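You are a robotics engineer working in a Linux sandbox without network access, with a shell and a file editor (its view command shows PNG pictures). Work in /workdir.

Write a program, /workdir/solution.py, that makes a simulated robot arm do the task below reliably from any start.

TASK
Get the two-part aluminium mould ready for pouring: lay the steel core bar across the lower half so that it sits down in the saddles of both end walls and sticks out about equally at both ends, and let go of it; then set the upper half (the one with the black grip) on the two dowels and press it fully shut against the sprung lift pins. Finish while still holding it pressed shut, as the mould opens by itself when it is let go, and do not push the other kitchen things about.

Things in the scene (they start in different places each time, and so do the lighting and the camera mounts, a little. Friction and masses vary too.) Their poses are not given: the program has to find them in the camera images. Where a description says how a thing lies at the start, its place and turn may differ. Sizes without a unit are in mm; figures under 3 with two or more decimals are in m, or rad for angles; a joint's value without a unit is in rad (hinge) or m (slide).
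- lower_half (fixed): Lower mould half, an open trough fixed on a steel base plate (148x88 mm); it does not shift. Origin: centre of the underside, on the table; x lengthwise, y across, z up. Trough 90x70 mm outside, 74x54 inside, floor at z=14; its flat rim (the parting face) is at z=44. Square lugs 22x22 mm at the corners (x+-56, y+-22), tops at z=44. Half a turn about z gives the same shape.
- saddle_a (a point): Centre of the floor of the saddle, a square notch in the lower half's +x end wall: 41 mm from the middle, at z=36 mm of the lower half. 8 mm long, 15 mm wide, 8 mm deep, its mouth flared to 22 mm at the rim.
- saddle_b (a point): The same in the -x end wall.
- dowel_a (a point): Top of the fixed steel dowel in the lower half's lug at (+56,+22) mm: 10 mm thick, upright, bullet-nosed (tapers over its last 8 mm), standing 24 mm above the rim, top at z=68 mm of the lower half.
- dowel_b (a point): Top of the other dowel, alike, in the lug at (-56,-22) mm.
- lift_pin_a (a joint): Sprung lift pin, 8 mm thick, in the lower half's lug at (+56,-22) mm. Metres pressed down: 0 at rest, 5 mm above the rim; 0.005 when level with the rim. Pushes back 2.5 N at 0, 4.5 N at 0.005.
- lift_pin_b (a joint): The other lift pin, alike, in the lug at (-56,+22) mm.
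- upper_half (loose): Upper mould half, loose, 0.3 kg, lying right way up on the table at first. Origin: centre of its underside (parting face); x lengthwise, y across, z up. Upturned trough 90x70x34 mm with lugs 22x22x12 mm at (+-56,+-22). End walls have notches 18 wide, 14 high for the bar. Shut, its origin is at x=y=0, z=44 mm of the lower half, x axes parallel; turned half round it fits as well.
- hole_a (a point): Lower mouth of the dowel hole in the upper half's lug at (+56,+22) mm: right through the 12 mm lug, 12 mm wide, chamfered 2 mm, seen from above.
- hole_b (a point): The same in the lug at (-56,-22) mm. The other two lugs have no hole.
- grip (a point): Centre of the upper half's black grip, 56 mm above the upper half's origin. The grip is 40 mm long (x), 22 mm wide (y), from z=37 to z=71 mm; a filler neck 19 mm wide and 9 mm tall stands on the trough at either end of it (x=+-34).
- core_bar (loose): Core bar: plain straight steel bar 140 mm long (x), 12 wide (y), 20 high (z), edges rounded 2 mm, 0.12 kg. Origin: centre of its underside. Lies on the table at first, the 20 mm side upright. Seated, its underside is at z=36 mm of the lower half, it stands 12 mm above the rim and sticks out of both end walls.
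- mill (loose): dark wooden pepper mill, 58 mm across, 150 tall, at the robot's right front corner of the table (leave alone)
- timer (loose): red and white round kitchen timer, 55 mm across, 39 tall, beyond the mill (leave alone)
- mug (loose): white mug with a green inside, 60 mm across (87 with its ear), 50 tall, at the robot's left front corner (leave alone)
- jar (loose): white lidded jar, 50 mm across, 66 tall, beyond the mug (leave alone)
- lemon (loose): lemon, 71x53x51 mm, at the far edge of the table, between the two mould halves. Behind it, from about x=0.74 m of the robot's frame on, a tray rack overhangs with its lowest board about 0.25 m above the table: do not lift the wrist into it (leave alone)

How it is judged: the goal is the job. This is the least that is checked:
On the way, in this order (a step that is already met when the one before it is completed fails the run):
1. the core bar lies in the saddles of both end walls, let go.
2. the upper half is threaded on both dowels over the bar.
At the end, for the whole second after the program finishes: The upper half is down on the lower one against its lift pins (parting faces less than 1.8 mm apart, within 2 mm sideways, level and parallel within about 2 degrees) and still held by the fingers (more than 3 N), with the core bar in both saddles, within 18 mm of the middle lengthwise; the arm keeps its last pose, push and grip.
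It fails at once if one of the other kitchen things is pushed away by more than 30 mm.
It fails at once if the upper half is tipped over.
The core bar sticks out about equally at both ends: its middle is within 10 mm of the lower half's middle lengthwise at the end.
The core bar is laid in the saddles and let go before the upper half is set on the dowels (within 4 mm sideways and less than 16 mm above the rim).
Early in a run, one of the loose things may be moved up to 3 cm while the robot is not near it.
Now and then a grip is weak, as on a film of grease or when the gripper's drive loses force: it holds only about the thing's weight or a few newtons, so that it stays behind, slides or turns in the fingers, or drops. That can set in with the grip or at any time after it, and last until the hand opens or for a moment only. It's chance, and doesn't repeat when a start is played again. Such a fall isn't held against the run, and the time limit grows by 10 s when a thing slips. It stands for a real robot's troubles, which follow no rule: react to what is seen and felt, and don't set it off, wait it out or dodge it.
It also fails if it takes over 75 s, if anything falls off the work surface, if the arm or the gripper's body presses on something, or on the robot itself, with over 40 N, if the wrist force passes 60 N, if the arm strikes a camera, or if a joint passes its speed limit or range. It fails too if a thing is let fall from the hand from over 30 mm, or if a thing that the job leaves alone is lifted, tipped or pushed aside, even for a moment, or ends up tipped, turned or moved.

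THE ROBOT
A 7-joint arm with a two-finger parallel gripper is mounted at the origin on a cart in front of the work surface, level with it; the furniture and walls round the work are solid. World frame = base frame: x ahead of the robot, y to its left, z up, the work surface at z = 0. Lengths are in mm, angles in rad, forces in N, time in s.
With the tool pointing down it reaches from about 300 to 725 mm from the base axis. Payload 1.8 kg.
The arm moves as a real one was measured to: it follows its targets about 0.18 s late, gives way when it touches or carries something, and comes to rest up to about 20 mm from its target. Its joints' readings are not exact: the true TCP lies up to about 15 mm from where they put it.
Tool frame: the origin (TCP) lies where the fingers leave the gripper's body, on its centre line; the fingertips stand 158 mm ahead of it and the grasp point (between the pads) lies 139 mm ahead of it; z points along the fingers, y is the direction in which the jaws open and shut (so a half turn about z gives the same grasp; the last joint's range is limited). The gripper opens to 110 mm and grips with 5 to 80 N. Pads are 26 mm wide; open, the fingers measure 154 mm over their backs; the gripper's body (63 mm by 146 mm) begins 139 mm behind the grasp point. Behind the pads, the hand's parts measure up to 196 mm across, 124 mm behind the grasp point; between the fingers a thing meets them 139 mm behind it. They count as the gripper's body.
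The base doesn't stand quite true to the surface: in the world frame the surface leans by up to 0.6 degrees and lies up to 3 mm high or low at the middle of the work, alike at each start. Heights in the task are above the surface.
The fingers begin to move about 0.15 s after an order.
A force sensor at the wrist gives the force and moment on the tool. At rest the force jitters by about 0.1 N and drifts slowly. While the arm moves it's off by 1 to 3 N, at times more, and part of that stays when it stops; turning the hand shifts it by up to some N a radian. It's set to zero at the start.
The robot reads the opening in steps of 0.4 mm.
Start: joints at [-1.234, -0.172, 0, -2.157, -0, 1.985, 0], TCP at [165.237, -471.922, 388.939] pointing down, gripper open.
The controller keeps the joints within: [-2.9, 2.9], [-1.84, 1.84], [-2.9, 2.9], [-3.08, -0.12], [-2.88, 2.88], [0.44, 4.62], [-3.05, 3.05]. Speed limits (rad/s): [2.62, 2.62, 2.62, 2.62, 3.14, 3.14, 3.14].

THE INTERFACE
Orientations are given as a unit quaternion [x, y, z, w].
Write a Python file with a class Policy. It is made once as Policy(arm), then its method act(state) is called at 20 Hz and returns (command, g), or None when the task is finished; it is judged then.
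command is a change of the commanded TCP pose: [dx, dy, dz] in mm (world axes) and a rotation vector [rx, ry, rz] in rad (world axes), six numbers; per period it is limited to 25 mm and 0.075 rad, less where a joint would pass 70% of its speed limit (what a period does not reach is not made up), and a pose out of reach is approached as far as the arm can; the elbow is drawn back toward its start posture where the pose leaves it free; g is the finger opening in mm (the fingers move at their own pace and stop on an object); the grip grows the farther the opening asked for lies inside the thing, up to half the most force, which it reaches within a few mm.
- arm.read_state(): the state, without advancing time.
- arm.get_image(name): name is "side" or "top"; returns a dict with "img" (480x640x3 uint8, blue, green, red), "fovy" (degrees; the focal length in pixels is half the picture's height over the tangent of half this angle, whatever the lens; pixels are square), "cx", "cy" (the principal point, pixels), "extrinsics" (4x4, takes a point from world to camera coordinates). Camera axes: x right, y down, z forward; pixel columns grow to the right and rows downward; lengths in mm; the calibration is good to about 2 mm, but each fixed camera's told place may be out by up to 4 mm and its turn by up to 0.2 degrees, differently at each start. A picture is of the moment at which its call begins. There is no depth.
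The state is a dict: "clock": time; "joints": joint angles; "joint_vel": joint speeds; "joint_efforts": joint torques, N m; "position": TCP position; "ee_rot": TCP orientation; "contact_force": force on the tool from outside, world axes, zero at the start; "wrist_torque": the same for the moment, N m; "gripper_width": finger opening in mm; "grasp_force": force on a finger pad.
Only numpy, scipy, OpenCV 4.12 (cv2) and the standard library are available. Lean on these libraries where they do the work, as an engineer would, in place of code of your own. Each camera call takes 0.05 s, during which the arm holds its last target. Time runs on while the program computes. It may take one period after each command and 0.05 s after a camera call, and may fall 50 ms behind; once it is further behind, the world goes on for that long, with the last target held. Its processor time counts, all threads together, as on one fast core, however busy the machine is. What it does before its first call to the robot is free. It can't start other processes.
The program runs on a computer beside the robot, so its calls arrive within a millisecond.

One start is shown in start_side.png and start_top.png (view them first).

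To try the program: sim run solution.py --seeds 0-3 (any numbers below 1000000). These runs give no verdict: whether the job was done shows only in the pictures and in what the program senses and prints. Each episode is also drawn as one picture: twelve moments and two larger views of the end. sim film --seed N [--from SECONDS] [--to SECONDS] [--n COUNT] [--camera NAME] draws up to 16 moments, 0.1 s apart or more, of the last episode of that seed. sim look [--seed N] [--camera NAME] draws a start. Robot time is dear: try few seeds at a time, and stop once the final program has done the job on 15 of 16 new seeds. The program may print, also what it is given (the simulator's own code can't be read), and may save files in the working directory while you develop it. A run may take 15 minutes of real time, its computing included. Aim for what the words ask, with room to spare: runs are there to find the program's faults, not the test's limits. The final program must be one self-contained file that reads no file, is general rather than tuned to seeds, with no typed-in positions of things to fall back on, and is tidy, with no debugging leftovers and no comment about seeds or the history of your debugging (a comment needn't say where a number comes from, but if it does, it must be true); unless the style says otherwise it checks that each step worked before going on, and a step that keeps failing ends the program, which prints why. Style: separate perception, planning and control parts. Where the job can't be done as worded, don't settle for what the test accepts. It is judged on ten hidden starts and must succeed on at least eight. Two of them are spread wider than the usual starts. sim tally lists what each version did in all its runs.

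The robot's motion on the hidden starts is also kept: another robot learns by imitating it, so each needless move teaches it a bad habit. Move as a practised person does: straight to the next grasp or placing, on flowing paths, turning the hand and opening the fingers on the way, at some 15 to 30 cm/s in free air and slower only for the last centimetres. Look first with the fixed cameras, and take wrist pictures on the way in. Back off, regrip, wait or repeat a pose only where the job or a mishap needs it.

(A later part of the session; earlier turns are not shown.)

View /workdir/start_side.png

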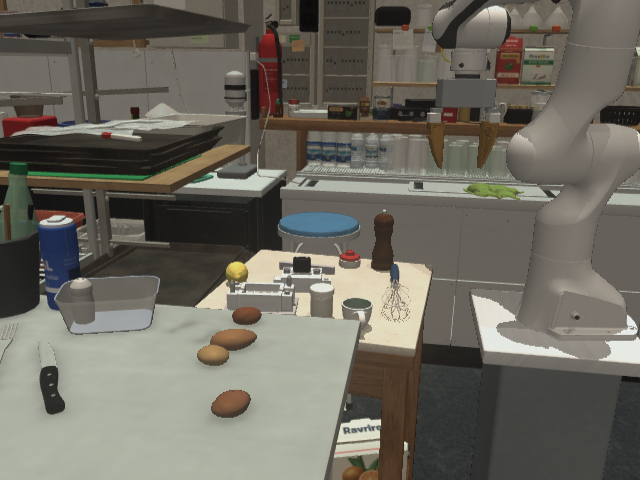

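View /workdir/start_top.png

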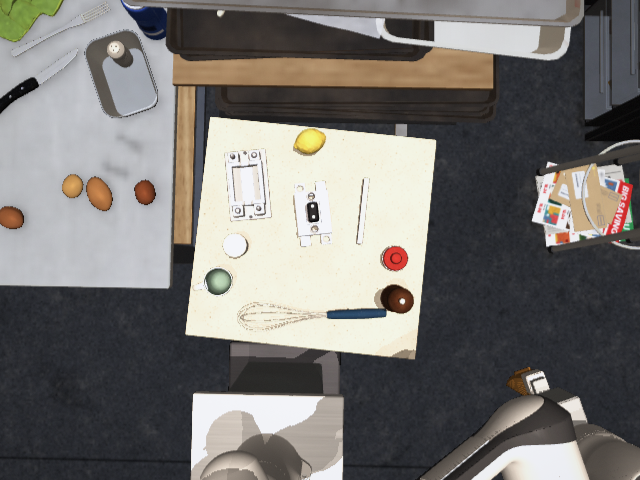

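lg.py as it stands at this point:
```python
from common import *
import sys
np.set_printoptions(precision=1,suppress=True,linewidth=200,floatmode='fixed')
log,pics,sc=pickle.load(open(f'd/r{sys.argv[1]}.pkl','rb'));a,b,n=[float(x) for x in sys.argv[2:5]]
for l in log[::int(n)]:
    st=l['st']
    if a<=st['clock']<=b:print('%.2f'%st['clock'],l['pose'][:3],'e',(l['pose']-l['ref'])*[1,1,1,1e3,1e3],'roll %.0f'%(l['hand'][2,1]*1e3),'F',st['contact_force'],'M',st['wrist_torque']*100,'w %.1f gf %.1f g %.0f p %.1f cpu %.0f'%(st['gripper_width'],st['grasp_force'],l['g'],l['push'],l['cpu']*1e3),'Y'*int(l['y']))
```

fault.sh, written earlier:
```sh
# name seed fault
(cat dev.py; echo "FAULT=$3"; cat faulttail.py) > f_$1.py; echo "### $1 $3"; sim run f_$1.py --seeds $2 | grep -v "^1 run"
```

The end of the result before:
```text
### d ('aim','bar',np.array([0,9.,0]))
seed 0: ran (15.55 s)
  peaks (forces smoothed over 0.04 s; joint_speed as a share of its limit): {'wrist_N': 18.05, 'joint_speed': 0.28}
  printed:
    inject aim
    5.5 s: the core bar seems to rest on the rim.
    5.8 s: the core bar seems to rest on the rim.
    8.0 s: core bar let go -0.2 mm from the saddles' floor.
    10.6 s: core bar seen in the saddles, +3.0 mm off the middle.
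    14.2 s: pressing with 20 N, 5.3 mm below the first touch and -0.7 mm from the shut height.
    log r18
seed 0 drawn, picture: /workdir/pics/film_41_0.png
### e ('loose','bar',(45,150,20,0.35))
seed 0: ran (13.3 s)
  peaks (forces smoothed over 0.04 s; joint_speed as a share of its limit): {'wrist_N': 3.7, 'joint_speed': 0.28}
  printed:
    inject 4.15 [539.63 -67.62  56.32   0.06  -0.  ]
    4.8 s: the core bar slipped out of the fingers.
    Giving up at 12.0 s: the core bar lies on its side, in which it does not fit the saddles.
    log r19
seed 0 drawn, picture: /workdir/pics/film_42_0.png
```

```bash
cd /workdir && sh fault.sh f 0 "('loose','upper',(40,200,30,0.35))"; sh fault.sh g 0 "('loose','upper',(60,6,30,0.35))";  sh fault.sh h 0 "('loose','upper',(50,150,22.5,0.2))"
```

```text
### f ('loose','upper',(40,200,30,0.35))
seed 0: ran (16.75 s)
  peaks (forces smoothed over 0.04 s; joint_speed as a share of its limit): {'wrist_N': 17.36, 'joint_speed': 0.28}
  printed:
    5.8 s: core bar let go +0.0 mm from the saddles' floor.
    8.4 s: core bar seen in the saddles, +4.5 mm off the middle.
    inject 9.55 [ 577.73 -124.47  112.05    0.09   -0.  ]
    10.2 s: the upper half slipped out of the fingers.
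    15.4 s: pressing with 20 N, 5.2 mm below the first touch and -0.7 mm from the shut height.
    log r20
seed 0 drawn, picture: /workdir/pics/film_43_0.png
### g ('loose','upper',(60,6,30,0.35))
seed 0: ran (16.1 s)
  peaks (forces smoothed over 0.04 s; joint_speed as a share of its limit): {'wrist_N': 16.52, 'joint_speed': 0.28}
  printed:
    5.8 s: core bar let go +0.0 mm from the saddles' floor.
    8.4 s: core bar seen in the saddles, +4.5 mm off the middle.
    inject 10.4 [556.7   60.03 118.44  -0.11  -0.  ]
    11.9 s: the upper half is caught on a dowel.
    12.1 s: the upper half has slipped to [ -4.18 -62.32   0.05].
    14.8 s: pressing with 19 N, 6.9 mm below the first touch and -2.9 mm from the shut height.
    log r21
seed 0 drawn, picture: /workdir/pics/film_44_0.png
### h ('loose','upper',(50,150,22.5,0.2))
seed 0: ran (19.05 s)
  peaks (forces smoothed over 0.04 s; joint_speed as a share of its limit): {'wrist_N': 5.64, 'joint_speed': 0.28}
  printed:
    5.8 s: core bar let go +0.0 mm from the saddles' floor.
    8.4 s: core bar seen in the saddles, +4.5 mm off the middle.
    inject 9.75 [569.64 -78.07 118.84   0.03   0.  ]
    10.2 s: the upper half slipped out of the fingers.
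    Giving up at 17.8 s: the upper half does not lie where it can be picked up.
    log r22
seed 0 drawn, picture: /workdir/pics/film_45_0.png
```

```bash
cd /workdir && python3 lg.py 21 10.2 15 2; python3 lg.py 22 9.6 10.6 1
```

View /workdir/pics/film_45_0.png

View /workdir/pics/film_44_0.png

```text
10.20 [558.4  33.9 118.4] e [-1.0 -1.2 -0.6  0.1  2.1] roll -3 F [-6.2  0.2 -4.0] M [23.2 32.6  4.5] w 20.0 gf 40.0 g 0 p -2.9 cpu 2 
10.35 [557.2  56.3 118.8] e [ 0.3 -2.0 -0.1  0.9 -0.5] roll -1 F [-5.6 -1.3 -3.3] M [23.2 27.9  3.5] w 20.0 gf 40.0 g 0 p -2.9 cpu 36 
10.45 [556.2  62.1 117.9] e [-0.1 -1.8  0.3  3.9 -0.5] roll -1 F [-5.7 -0.6 -3.2] M [16.9 30.1  5.2] w 20.0 gf 40.0 g 0 p -2.9 cpu 1 
10.55 [556.2  63.5 115.8] e [-0.1 -1.0  1.0  4.3 -1.8] roll -0 F [-5.5 -2.0 -2.6] M [ 2.9 30.4  2.8] w 20.0 gf 40.0 g 0 p -2.9 cpu 1 
10.70 [558.4  64.7 112.6] e [ 0.0  0.0  0.0  0.0 -6.3] roll 2 F [-4.8 -2.2  0.3] M [-0.2 23.3  4.9] w 29.5 gf 0.0 g 0 p -1.4 cpu 1 Y
10.80 [558.6  65.0 110.1] e [ 0.2  0.3  0.0 -0.2 -6.4] roll 3 F [-5.8 -2.6 -0.5] M [-1.3 22.1  5.8] w 29.9 gf 0.0 g 0 p 1.6 cpu 1 Y
10.90 [558.2  65.2 109.3] e [-0.2  0.5  0.0  0.2 -5.1] roll 2 F [-5.3 -1.9  0.4] M [-0.0 22.4  4.9] w 29.9 gf 0.0 g 0 p 4.6 cpu 1 Y
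11.00 [558.0  65.1 108.7] e [-0.4  0.4  0.0  0.8 -4.2] roll 1 F [-4.5 -1.7  2.0] M [ 9.7 -0.1  3.6] w 19.7 gf 39.9 g 0 p 5.0 cpu 1 Y
11.10 [557.7  65.1 107.1] e [-0.7  0.4  0.0  1.0 -2.3] roll 1 F [-4.8 -2.2  2.7] M [ 9.8 -6.2  5.1] w 19.7 gf 39.9 g 0 p 5.0 cpu 1 Y
11.20 [557.8  65.1 106.0] e [-0.6  0.4  0.0  1.0 -2.1] roll 1 F [-5.4 -1.6  3.5] M [14.1  8.7  3.0] w 19.7 gf 39.9 g 0 p 5.0 cpu 1 Y
11.30 [557.8  65.1 105.6] e [-0.5  0.4  0.0  1.2 -2.0] roll 0 F [-5.6 -1.9  4.2] M [11.3 16.4  3.3] w 19.7 gf 39.9 g 0 p 5.0 cpu 1 Y
11.40 [557.9  65.1 105.3] e [-0.5  0.4  0.0  1.3 -2.0] roll -0 F [-5.7 -1.7  4.4] M [17.6 22.1  0.8] w 19.7 gf 39.9 g 0 p 5.0 cpu 2 Y
11.50 [557.9  65.0 105.1] e [-0.5  0.4  0.0  1.4 -1.8] roll -1 F [-6.6 -1.7  5.9] M [20.2 56.2  3.5] w 19.7 gf 39.9 g 0 p 5.0 cpu 1 Y
11.60 [557.8  65.0 105.0] e [-0.5  0.3  0.0  1.6 -1.9] roll -1 F [-6.9 -1.6  6.3] M [20.0 61.8  1.2] w 19.7 gf 39.9 g 0 p 5.0 cpu 1 Y
11.70 [557.8  65.0 105.0] e [-0.5  0.3  0.0  1.8 -1.9] roll -2 F [-7.2 -1.7  6.6] M [21.2 70.4  1.7] w 19.7 gf 39.9 g 0 p 5.0 cpu 1 Y
11.80 [557.8  65.0 105.0] e [-0.6  0.3  0.0  2.0 -2.0] roll -2 F [-6.6 -1.5  6.5] M [23.4 57.6  1.8] w 19.7 gf 39.9 g 0 p 5.0 cpu 1 Y
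11.90 [557.8  65.0 105.0] e [-0.6  0.3 -0.0  2.1 -2.0] roll -2 F [-6.5 -1.5  6.5] M [29.6 56.6  3.7] w 19.7 gf 39.9 g 0 p -2.9 cpu 9 
12.05 [558.6  65.1 105.8] e [ 0.2  0.4  0.8  2.3 -4.1] roll -3 F [-6.6 -1.5  3.1] M [18.2 69.0  3.2] w 19.7 gf 40.0 g 0 p -2.9 cpu 3 
12.20 [558.7  65.0 109.9] e [ 0.3  0.3  3.2  2.5 -6.0] roll -3 F [-5.4 -2.0 -2.2] M [ 2.1 34.8  3.4] w 19.7 gf 40.0 g 0 p -2.9 cpu 2 Y
12.30 [558.4  64.5 111.6] e [ 0.1 -0.2  1.6  1.7 -5.7] roll -4 F [-6.2 -1.2 -3.5] M [24.6 41.9  1.2] w 19.7 gf 39.9 g 0 p -2.9 cpu 2 
12.40 [558.7  64.7 113.6] e [ 0.4  0.0 -1.1 -1.7 -3.0] roll -1 F [-6.2 -1.7 -4.5] M [-0.1 32.9  4.4] w 19.7 gf 40.0 g 0 p -2.9 cpu 1 Y
12.50 [559.4  65.1 119.3] e [ 1.0  0.4 -2.4  1.0 -0.0] roll 1 F [-5.5 -1.2 -4.0] M [ 3.0 38.0  2.8] w 19.7 gf 40.0 g 0 p -2.9 cpu 2 Y
12.60 [560.1  64.8 127.7] e [ 1.7  0.1 -2.3  2.7 -0.4] roll 1 F [-5.0 -1.3 -2.8] M [-0.7 21.4  5.4] w 19.7 gf 40.0 g 0 p -2.9 cpu 3 
12.75 [560.4  65.2 138.5] e [ 2.1  0.2 -1.6  3.7 -5.2] roll 2 F [-5.3 -2.5 -2.0] M [-8.1 14.0  2.2] w 19.7 gf 40.0 g 0 p -2.9 cpu 2 
12.85 [557.4  67.0 141.7] e [-0.8  0.6 -1.3  5.3  2.2] roll 1 F [-6.0 -2.0 -2.4] M [ 2.6 41.5  2.1] w 19.7 gf 40.0 g 0 p -2.9 cpu 1 
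13.00 [558.6  68.8 140.0] e [ 0.7  0.0 -0.5  1.6 -1.5] roll 0 F [-5.3 -2.2 -2.7] M [ 3.6 33.5  4.2] w 19.7 gf 40.0 g 0 p -2.9 cpu 45 
13.10 [558.1  69.3 136.1] e [ 0.3 -0.1 -0.3  2.9 -0.3] roll 2 F [-5.2 -1.3 -3.5] M [ 6.3 38.8  3.8] w 19.7 gf 40.0 g 0 p -2.9 cpu 1 
13.20 [556.2  69.1 132.4] e [-1.5 -0.4  0.2  1.5  2.0] roll 1 F [-5.8 -2.1 -3.0] M [-0.4 47.8  3.6] w 19.7 gf 40.0 g 0 p -2.9 cpu 1 
13.35 [556.7  69.0 126.7] e [-1.1 -0.4  0.7  2.9  0.3] roll -0 F [-5.5 -3.0 -1.8] M [-52.4  63.7   9.2] w 19.7 gf 40.1 g 0 p -2.9 cpu 1 
13.45 [556.2  67.3 122.8] e [-1.6 -2.1  0.8  2.8  3.1] roll -3 F [-6.1 -2.2 -2.3] M [-26.5  62.9   4.9] w 19.7 gf 40.0 g 0 p -2.9 cpu 2 Y
13.55 [556.3  67.0 118.3] e [-1.4 -2.5  0.2  1.9  3.0] roll -2 F [-6.2 -3.0 -3.1] M [-54.9  73.4   6.8] w 19.7 gf 40.0 g 0 p -2.9 cpu 2 Y
13.65 [556.0  67.0 113.5] e [-1.7 -2.4 -0.5  3.2  3.8] roll -3 F [-6.1 -3.7 -3.7] M [-61.2  57.5   6.1] w 19.7 gf 40.0 g 0 p -2.9 cpu 3 Y
13.75 [556.7  66.8 110.7] e [-1.1 -2.7  0.1  2.6  2.9] roll -3 F [-5.6 -3.3 -1.2] M [-47.8  74.3   6.1] w 19.7 gf 40.0 g 0 p -2.9 cpu 2 Y
13.85 [556.8  66.7 110.4] e [-0.9 -2.8  1.7  2.5  2.7] roll -4 F [-6.1 -3.4 -0.6] M [-47.5  79.9   6.5] w 19.7 gf 40.0 g 0 p -2.9 cpu 2 Y
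13.95 [556.8  66.7 110.4] e [ 0.0 -0.1  0.0 -0.1  2.6] roll -4 F [-6.4 -3.3 -0.4] M [-49.8  82.4   7.6] w 19.7 gf 40.0 g 0 p 0.1 cpu 1 Y
14.05 [556.6  66.2 110.2] e [-0.1 -0.6  0.0 -0.8  2.9] roll -4 F [-5.8 -1.6 -0.5] M [12.1 64.6  5.6] w 19.7 gf 39.9 g 0 p 3.1 cpu 1 Y
14.15 [556.1  65.9 109.3] e [-0.7 -0.9  0.0 -1.2  3.4] roll -4 F [-5.1 -1.4 -0.1] M [14.0 38.1  3.9] w 19.7 gf 39.9 g 0 p 6.1 cpu 1 Y
14.25 [555.2  65.8 107.2] e [-1.5 -1.0  0.0 -1.1  4.7] roll -4 F [-5.7 -1.6  2.8] M [23.7 50.4  8.6] w 19.7 gf 39.9 g 0 p 9.1 cpu 2 Y
14.35 [555.5  65.8 105.7] e [-1.3 -1.0  0.0 -1.4  4.6] roll -4 F [-5.0 -2.3  6.2] M [-2.5 30.6  5.4] w 19.7 gf 39.9 g 0 p 12.1 cpu 3 Y
14.45 [556.0  65.3 104.7] e [-0.8 -1.5  0.0 -2.2  3.9] roll -4 F [-4.4 -2.7  8.5] M [-13.2   1.7   3.8] w 19.7 gf 40.0 g 0 p 15.0 cpu 1 Y
14.55 [556.3  64.4 103.6] e [-0.4 -2.4  0.0 -3.8  3.6] roll -4 F [-5.8 -1.6 14.4] M [62.4 29.4 13.0] w 19.7 gf 40.0 g 0 p 15.0 cpu 2 Y
14.65 [556.3  64.5 103.6] e [-0.5 -2.3  0.0 -3.7  3.6] roll -4 F [-6.2 -3.4 15.0] M [-16.7  43.5   5.1] w 19.7 gf 40.0 g 0 p 15.0 cpu 1 Y
14.75 [556.3  64.5 103.6] e [-0.5 -2.3  0.0 -3.6  3.6] roll -4 F [-6.4 -2.9 15.5] M [-0.1 46.9  7.0] w 19.7 gf 40.0 g 0 p 15.0 cpu 1 Y
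9.60 [ 575.7 -112.7  115.3] e [-0.0  2.6 -0.0 -2.1 -0.3] roll 1 F [-4.5 -3.6 -0.6] M [-0.2 31.4  4.5] w 19.7 gf 40.0 g 0 p -2.9 cpu 3 
9.65 [ 573.7 -101.3  117.3] e [-0.7  1.3 -0.3 -2.6 -0.1] roll 0 F [-4.8 -3.9 -2.1] M [-4.5 23.6  7.4] w 19.7 gf 40.0 g 0 p -2.9 cpu 3 
9.75 [569.6 -78.1 118.8] e [-1.9 -0.8 -0.2 -6.4  3.0] roll -2 F [-6.1 -4.4 -3.0] M [-22.8  33.5   5.5] w 19.7 gf 40.0 g 0 p -2.9 cpu 43 
9.80 [568.0 -65.1 119.0] e [-2.2 -0.5 -0.0 -8.2  3.9] roll -3 F [-5.9 -2.4 -2.6] M [-0.3 28.7  5.0] w 19.7 gf 40.0 g 0 p -2.9 cpu 3 
9.85 [566.8 -52.0 119.2] e [-2.1 -0.1  0.1 -4.5  4.0] roll -3 F [-6.2 -2.2 -2.5] M [ 4.6 31.0  4.5] w 19.7 gf 40.0 g 0 p -2.9 cpu 3 
9.90 [565.9 -39.1 119.2] e [-1.6  0.1  0.1 -2.5  2.7] roll -3 F [-6.6 -1.6 -3.5] M [ 2.5 26.3  4.6] w 19.7 gf 40.0 g 0 p -2.9 cpu 3 
9.95 [564.9 -26.5 119.0] e [-1.2  0.0 -0.0 -2.6  1.5] roll -2 F [-6.1 -1.7 -3.8] M [ 1.7 23.0  5.8] w 21.9 gf 4.8 g 0 p -2.9 cpu 1 
10.05 [563.0  -2.1 119.7] e [-0.4 -0.9  0.7 -5.0 -0.2] roll -3 F [-5.8 -1.5 -0.9] M [-7.7 28.4  3.2] w 22.3 gf 0.0 g 0 p -2.9 cpu 40 
10.10 [562.3  10.6 120.9] e [ 0.3 -0.8  1.9 -6.0 -1.8] roll -4 F [-4.7 -1.8 -0.3] M [ 6.3 25.5  2.9] w 22.3 gf 0.0 g 0 p -2.9 cpu 2 
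10.20 [560.7  33.9 123.0] e [ 1.3 -1.3  3.9 -0.1 -5.2] roll -3 F [-6.0 -0.2 -0.5] M [13.8 26.6  5.1] w 4.5 gf 0.0 g 0 p -2.9 cpu 49 
10.25 [559.7  43.3 123.1] e [ 2.0 -8.0  3.1  6.6 -6.0] roll -2 F [-6.9 -0.1  0.2] M [21.9 27.6  4.4] w 1.5 gf 0.0 g 38 p 0.0 cpu 11 
10.30 [558.4  50.5 122.5] e [ 1.2 -4.4  3.1  3.7 -5.9] roll -2 F [-5.6 -0.9  0.5] M [20.3 30.6  5.3] w 0.8 gf 0.0 g 38 p 0.0 cpu 2 
10.35 [557.3  55.7 121.6] e [ 0.5 -2.9  2.6  2.4 -5.4] roll -1 F [-5.5 -1.8 -0.4] M [11.9 26.5  3.6] w 0.4 gf 0.0 g 38 p 0.0 cpu 1 
10.40 [555.9  59.4 120.3] e [-0.5 -2.9  1.7  4.4 -4.2] roll -1 F [-5.8 -0.8 -0.2] M [10.2 28.1  4.4] w 0.4 gf 0.0 g 38 p 0.0 cpu 2 
10.50 [554.1  63.9 118.9] e [-1.9 -3.2 -0.0  5.1 -1.9] roll -2 F [-5.2 -1.9 -0.4] M [ 4.5 16.4  5.6] w 25.7 gf 0.0 g 38 p 0.0 cpu 35 
10.55 [554.6  65.7 119.9] e [-1.3 -2.1 -0.7  4.4 -2.7] roll -1 F [-5.6 -2.0 -0.6] M [ 2.0 32.3  4.4] w 33.6 gf 0.0 g 38 p 0.0 cpu 1 
10.60 [555.6  67.3 121.8] e [-0.3 -0.5 -1.5  4.7 -3.8] roll -1 F [-5.1 -2.1 -0.8] M [ 3.2 25.4  2.8] w 36.7 gf 0.0 g 38 p 0.0 cpu 1
```

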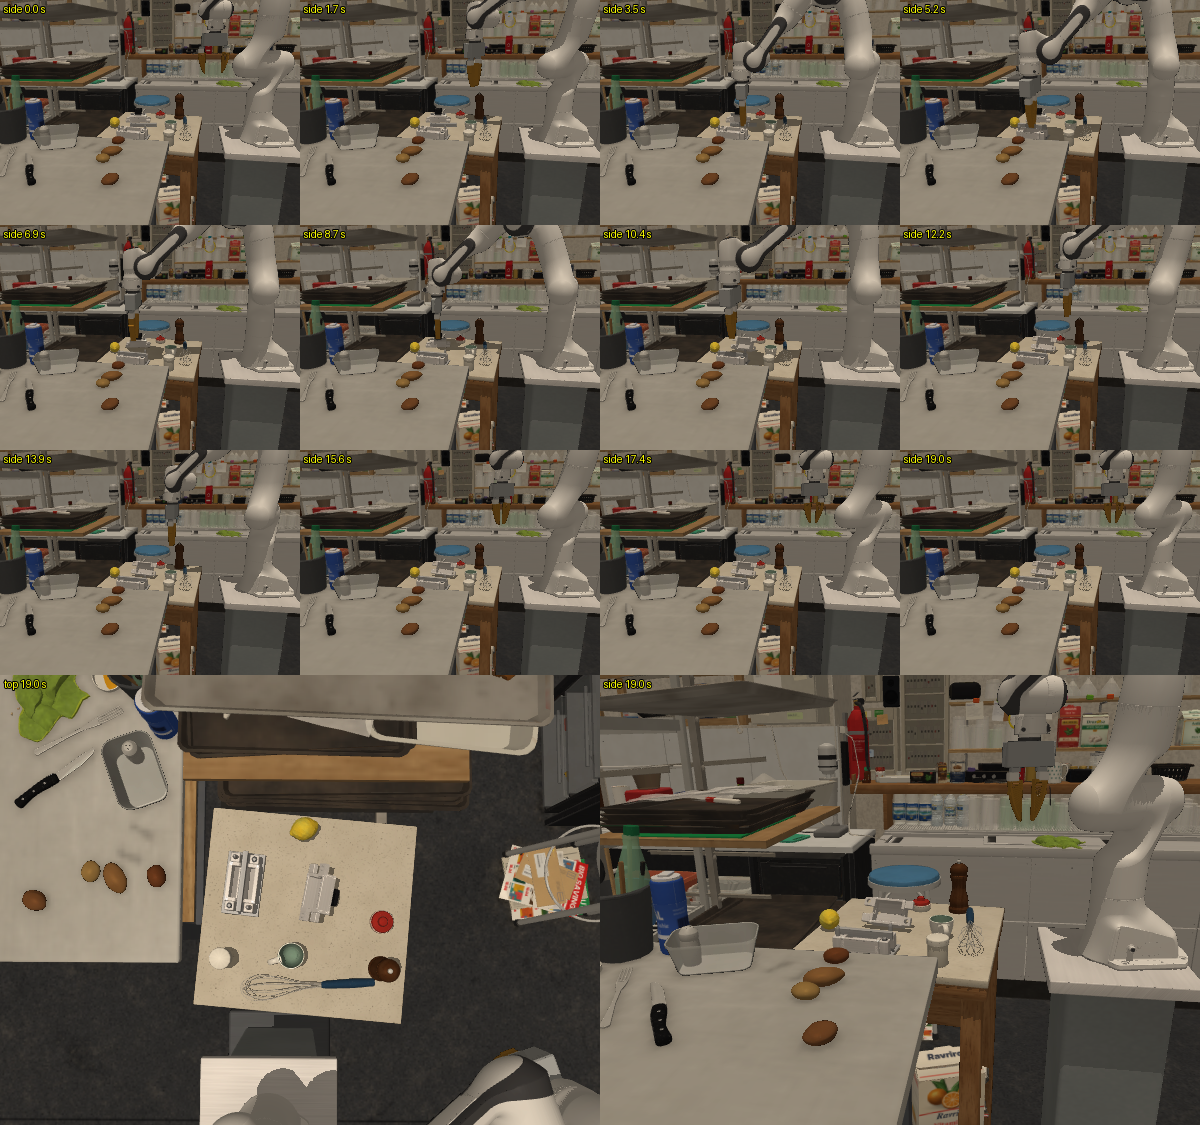

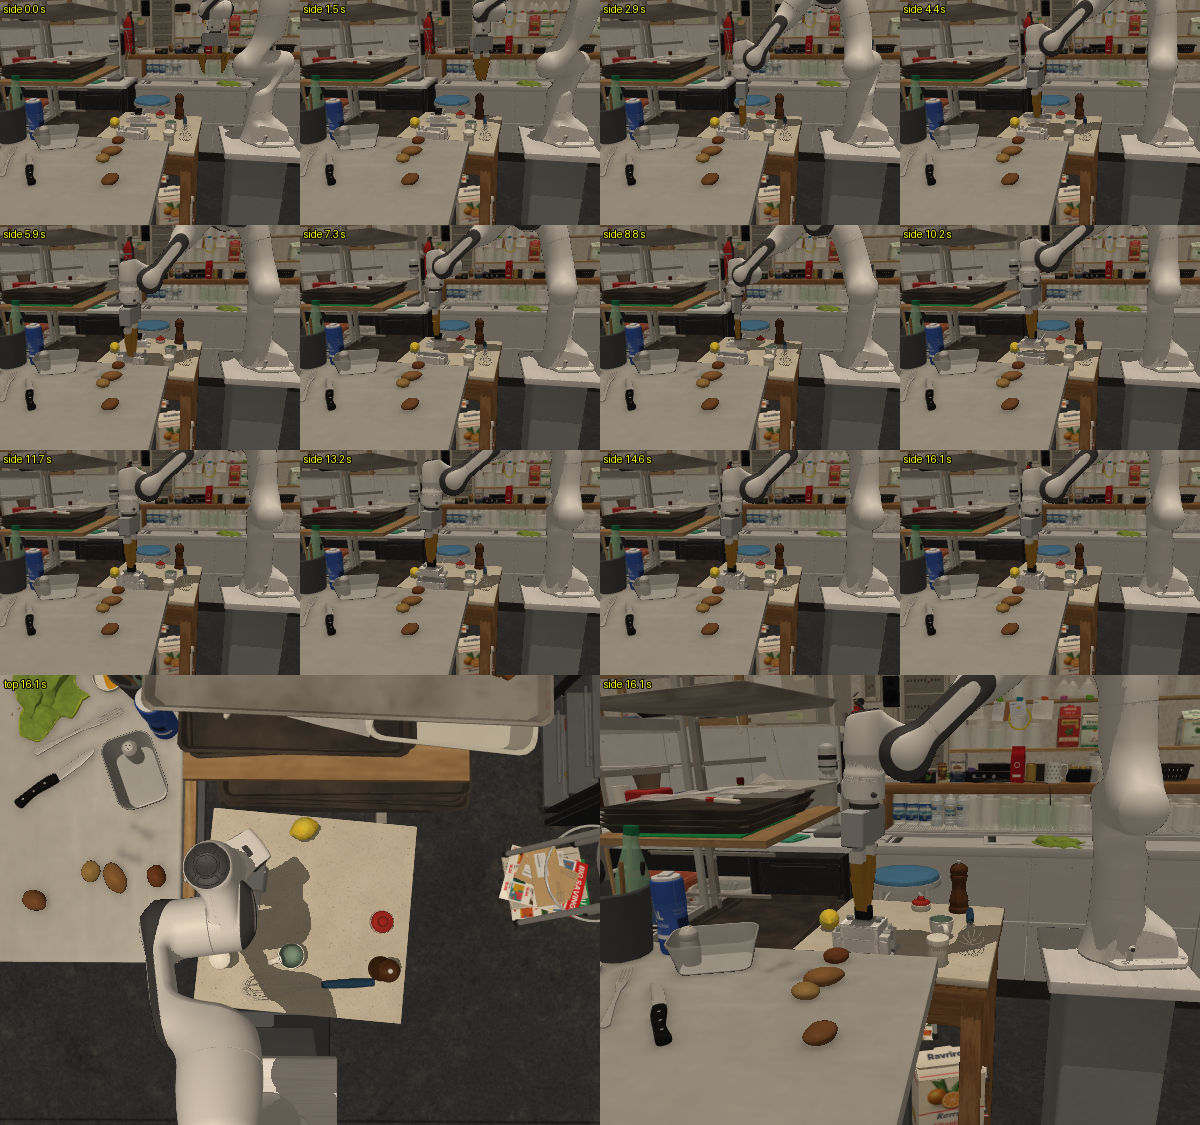

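```bash
cd /workdir && sh fault.sh i 0 "('aim','bar',np.array([-15.,1.7,0]))"; sh fault.sh j 0 "('loose','bar',(45,5,20,0.35))";  sh fault.sh k 0 "('blind','upper',np.array([14.,6,0.15]))"
```

```text
### i ('aim','bar',np.array([-15.,1.7,0]))
seed 0: ran (29.35 s)
  peaks (forces smoothed over 0.04 s; joint_speed as a share of its limit): {'wrist_N': 5.84, 'joint_speed': 0.28}
  printed:
    inject aim
    5.8 s: core bar let go +0.1 mm from the saddles' floor.
    8.4 s: the core bar is off the middle or out of a saddle.
    12.4 s: the grip on the core bar went weak.
    13.4 s: the fingers shut to 8 mm at the core bar.
    18.1 s: the fingers shut to 8 mm at the core bar.
    22.9 s: the fingers shut to 8 mm at the core bar.
    27.6 s: the fingers shut to 8 mm at the core bar.
    Giving up at 28.1 s: too many mishaps, the last being that the fingers shut to 8 mm at the core bar.
    log r23
seed 0 drawn, picture: /workdir/pics/film_46_0.png
### j ('loose','bar',(45,5,20,0.35))
seed 0: ran (22.7 s)
  peaks (forces smoothed over 0.04 s; joint_speed as a share of its limit): {'wrist_N': 17.6, 'joint_speed': 0.28}
  printed:
    inject 4.8 [555.63  61.79  79.68  -0.11   0.  ]
    5.5 s: the core bar seems to rest on the rim.
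    5.7 s: the core bar has slipped to [  7.08 -13.    -0.  ].
    7.5 s: core bar let go +3.0 mm from the saddles' floor.
    9.1 s: the core bar is off the middle or out of a saddle.
    11.6 s: the core bar seems to rest on the rim.
    11.8 s: the core bar has slipped to [  2.55 -14.5   -0.  ].
    13.3 s: the core bar seems to rest on the rim.
    15.3 s: core bar let go +0.1 mm from the saddles' floor.
    16.8 s: core bar seen in the saddles, +0.0 mm off the middle.
    21.4 s: pressing with 20 N, 5.2 mm below the first touch and -0.7 mm from the shut height.
    log r24
seed 0 drawn, picture: /workdir/pics/film_47_0.png
### k ('blind','upper',np.array([14.,6,0.15]))
seed 0: ran (33.12 s, 0.07 s of it while the program computed)
  peaks (forces smoothed over 0.04 s; joint_speed as a share of its limit): {'wrist_N': 17.6, 'joint_speed': 0.32}
  printed:
    5.8 s: core bar let go +0.0 mm from the saddles' floor.
    inject blind
    7.7 s: core bar seen in the saddles, +4.5 mm off the middle.
    9.4 s: the upper half has slipped to [-12.39 -41.5   -0.  ].
    11.9 s: the upper half is caught on a dowel.
    14.2 s: the upper half is caught on a dowel.
    16.6 s: the upper half is caught on a dowel.
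    19.0 s: the upper half is caught on a dowel.
    21.4 s: the upper half is caught on a dowel.
    24.1 s: the mould would not shut.
    28.1 s: core bar seen in the saddles, +4.5 mm off the middle.
    31.8 s: pressing with 20 N, 5.2 mm below the first touch and -0.7 mm from the shut height.
    log r25
seed 0 drawn, picture: /workdir/pics/film_48_0.png
```

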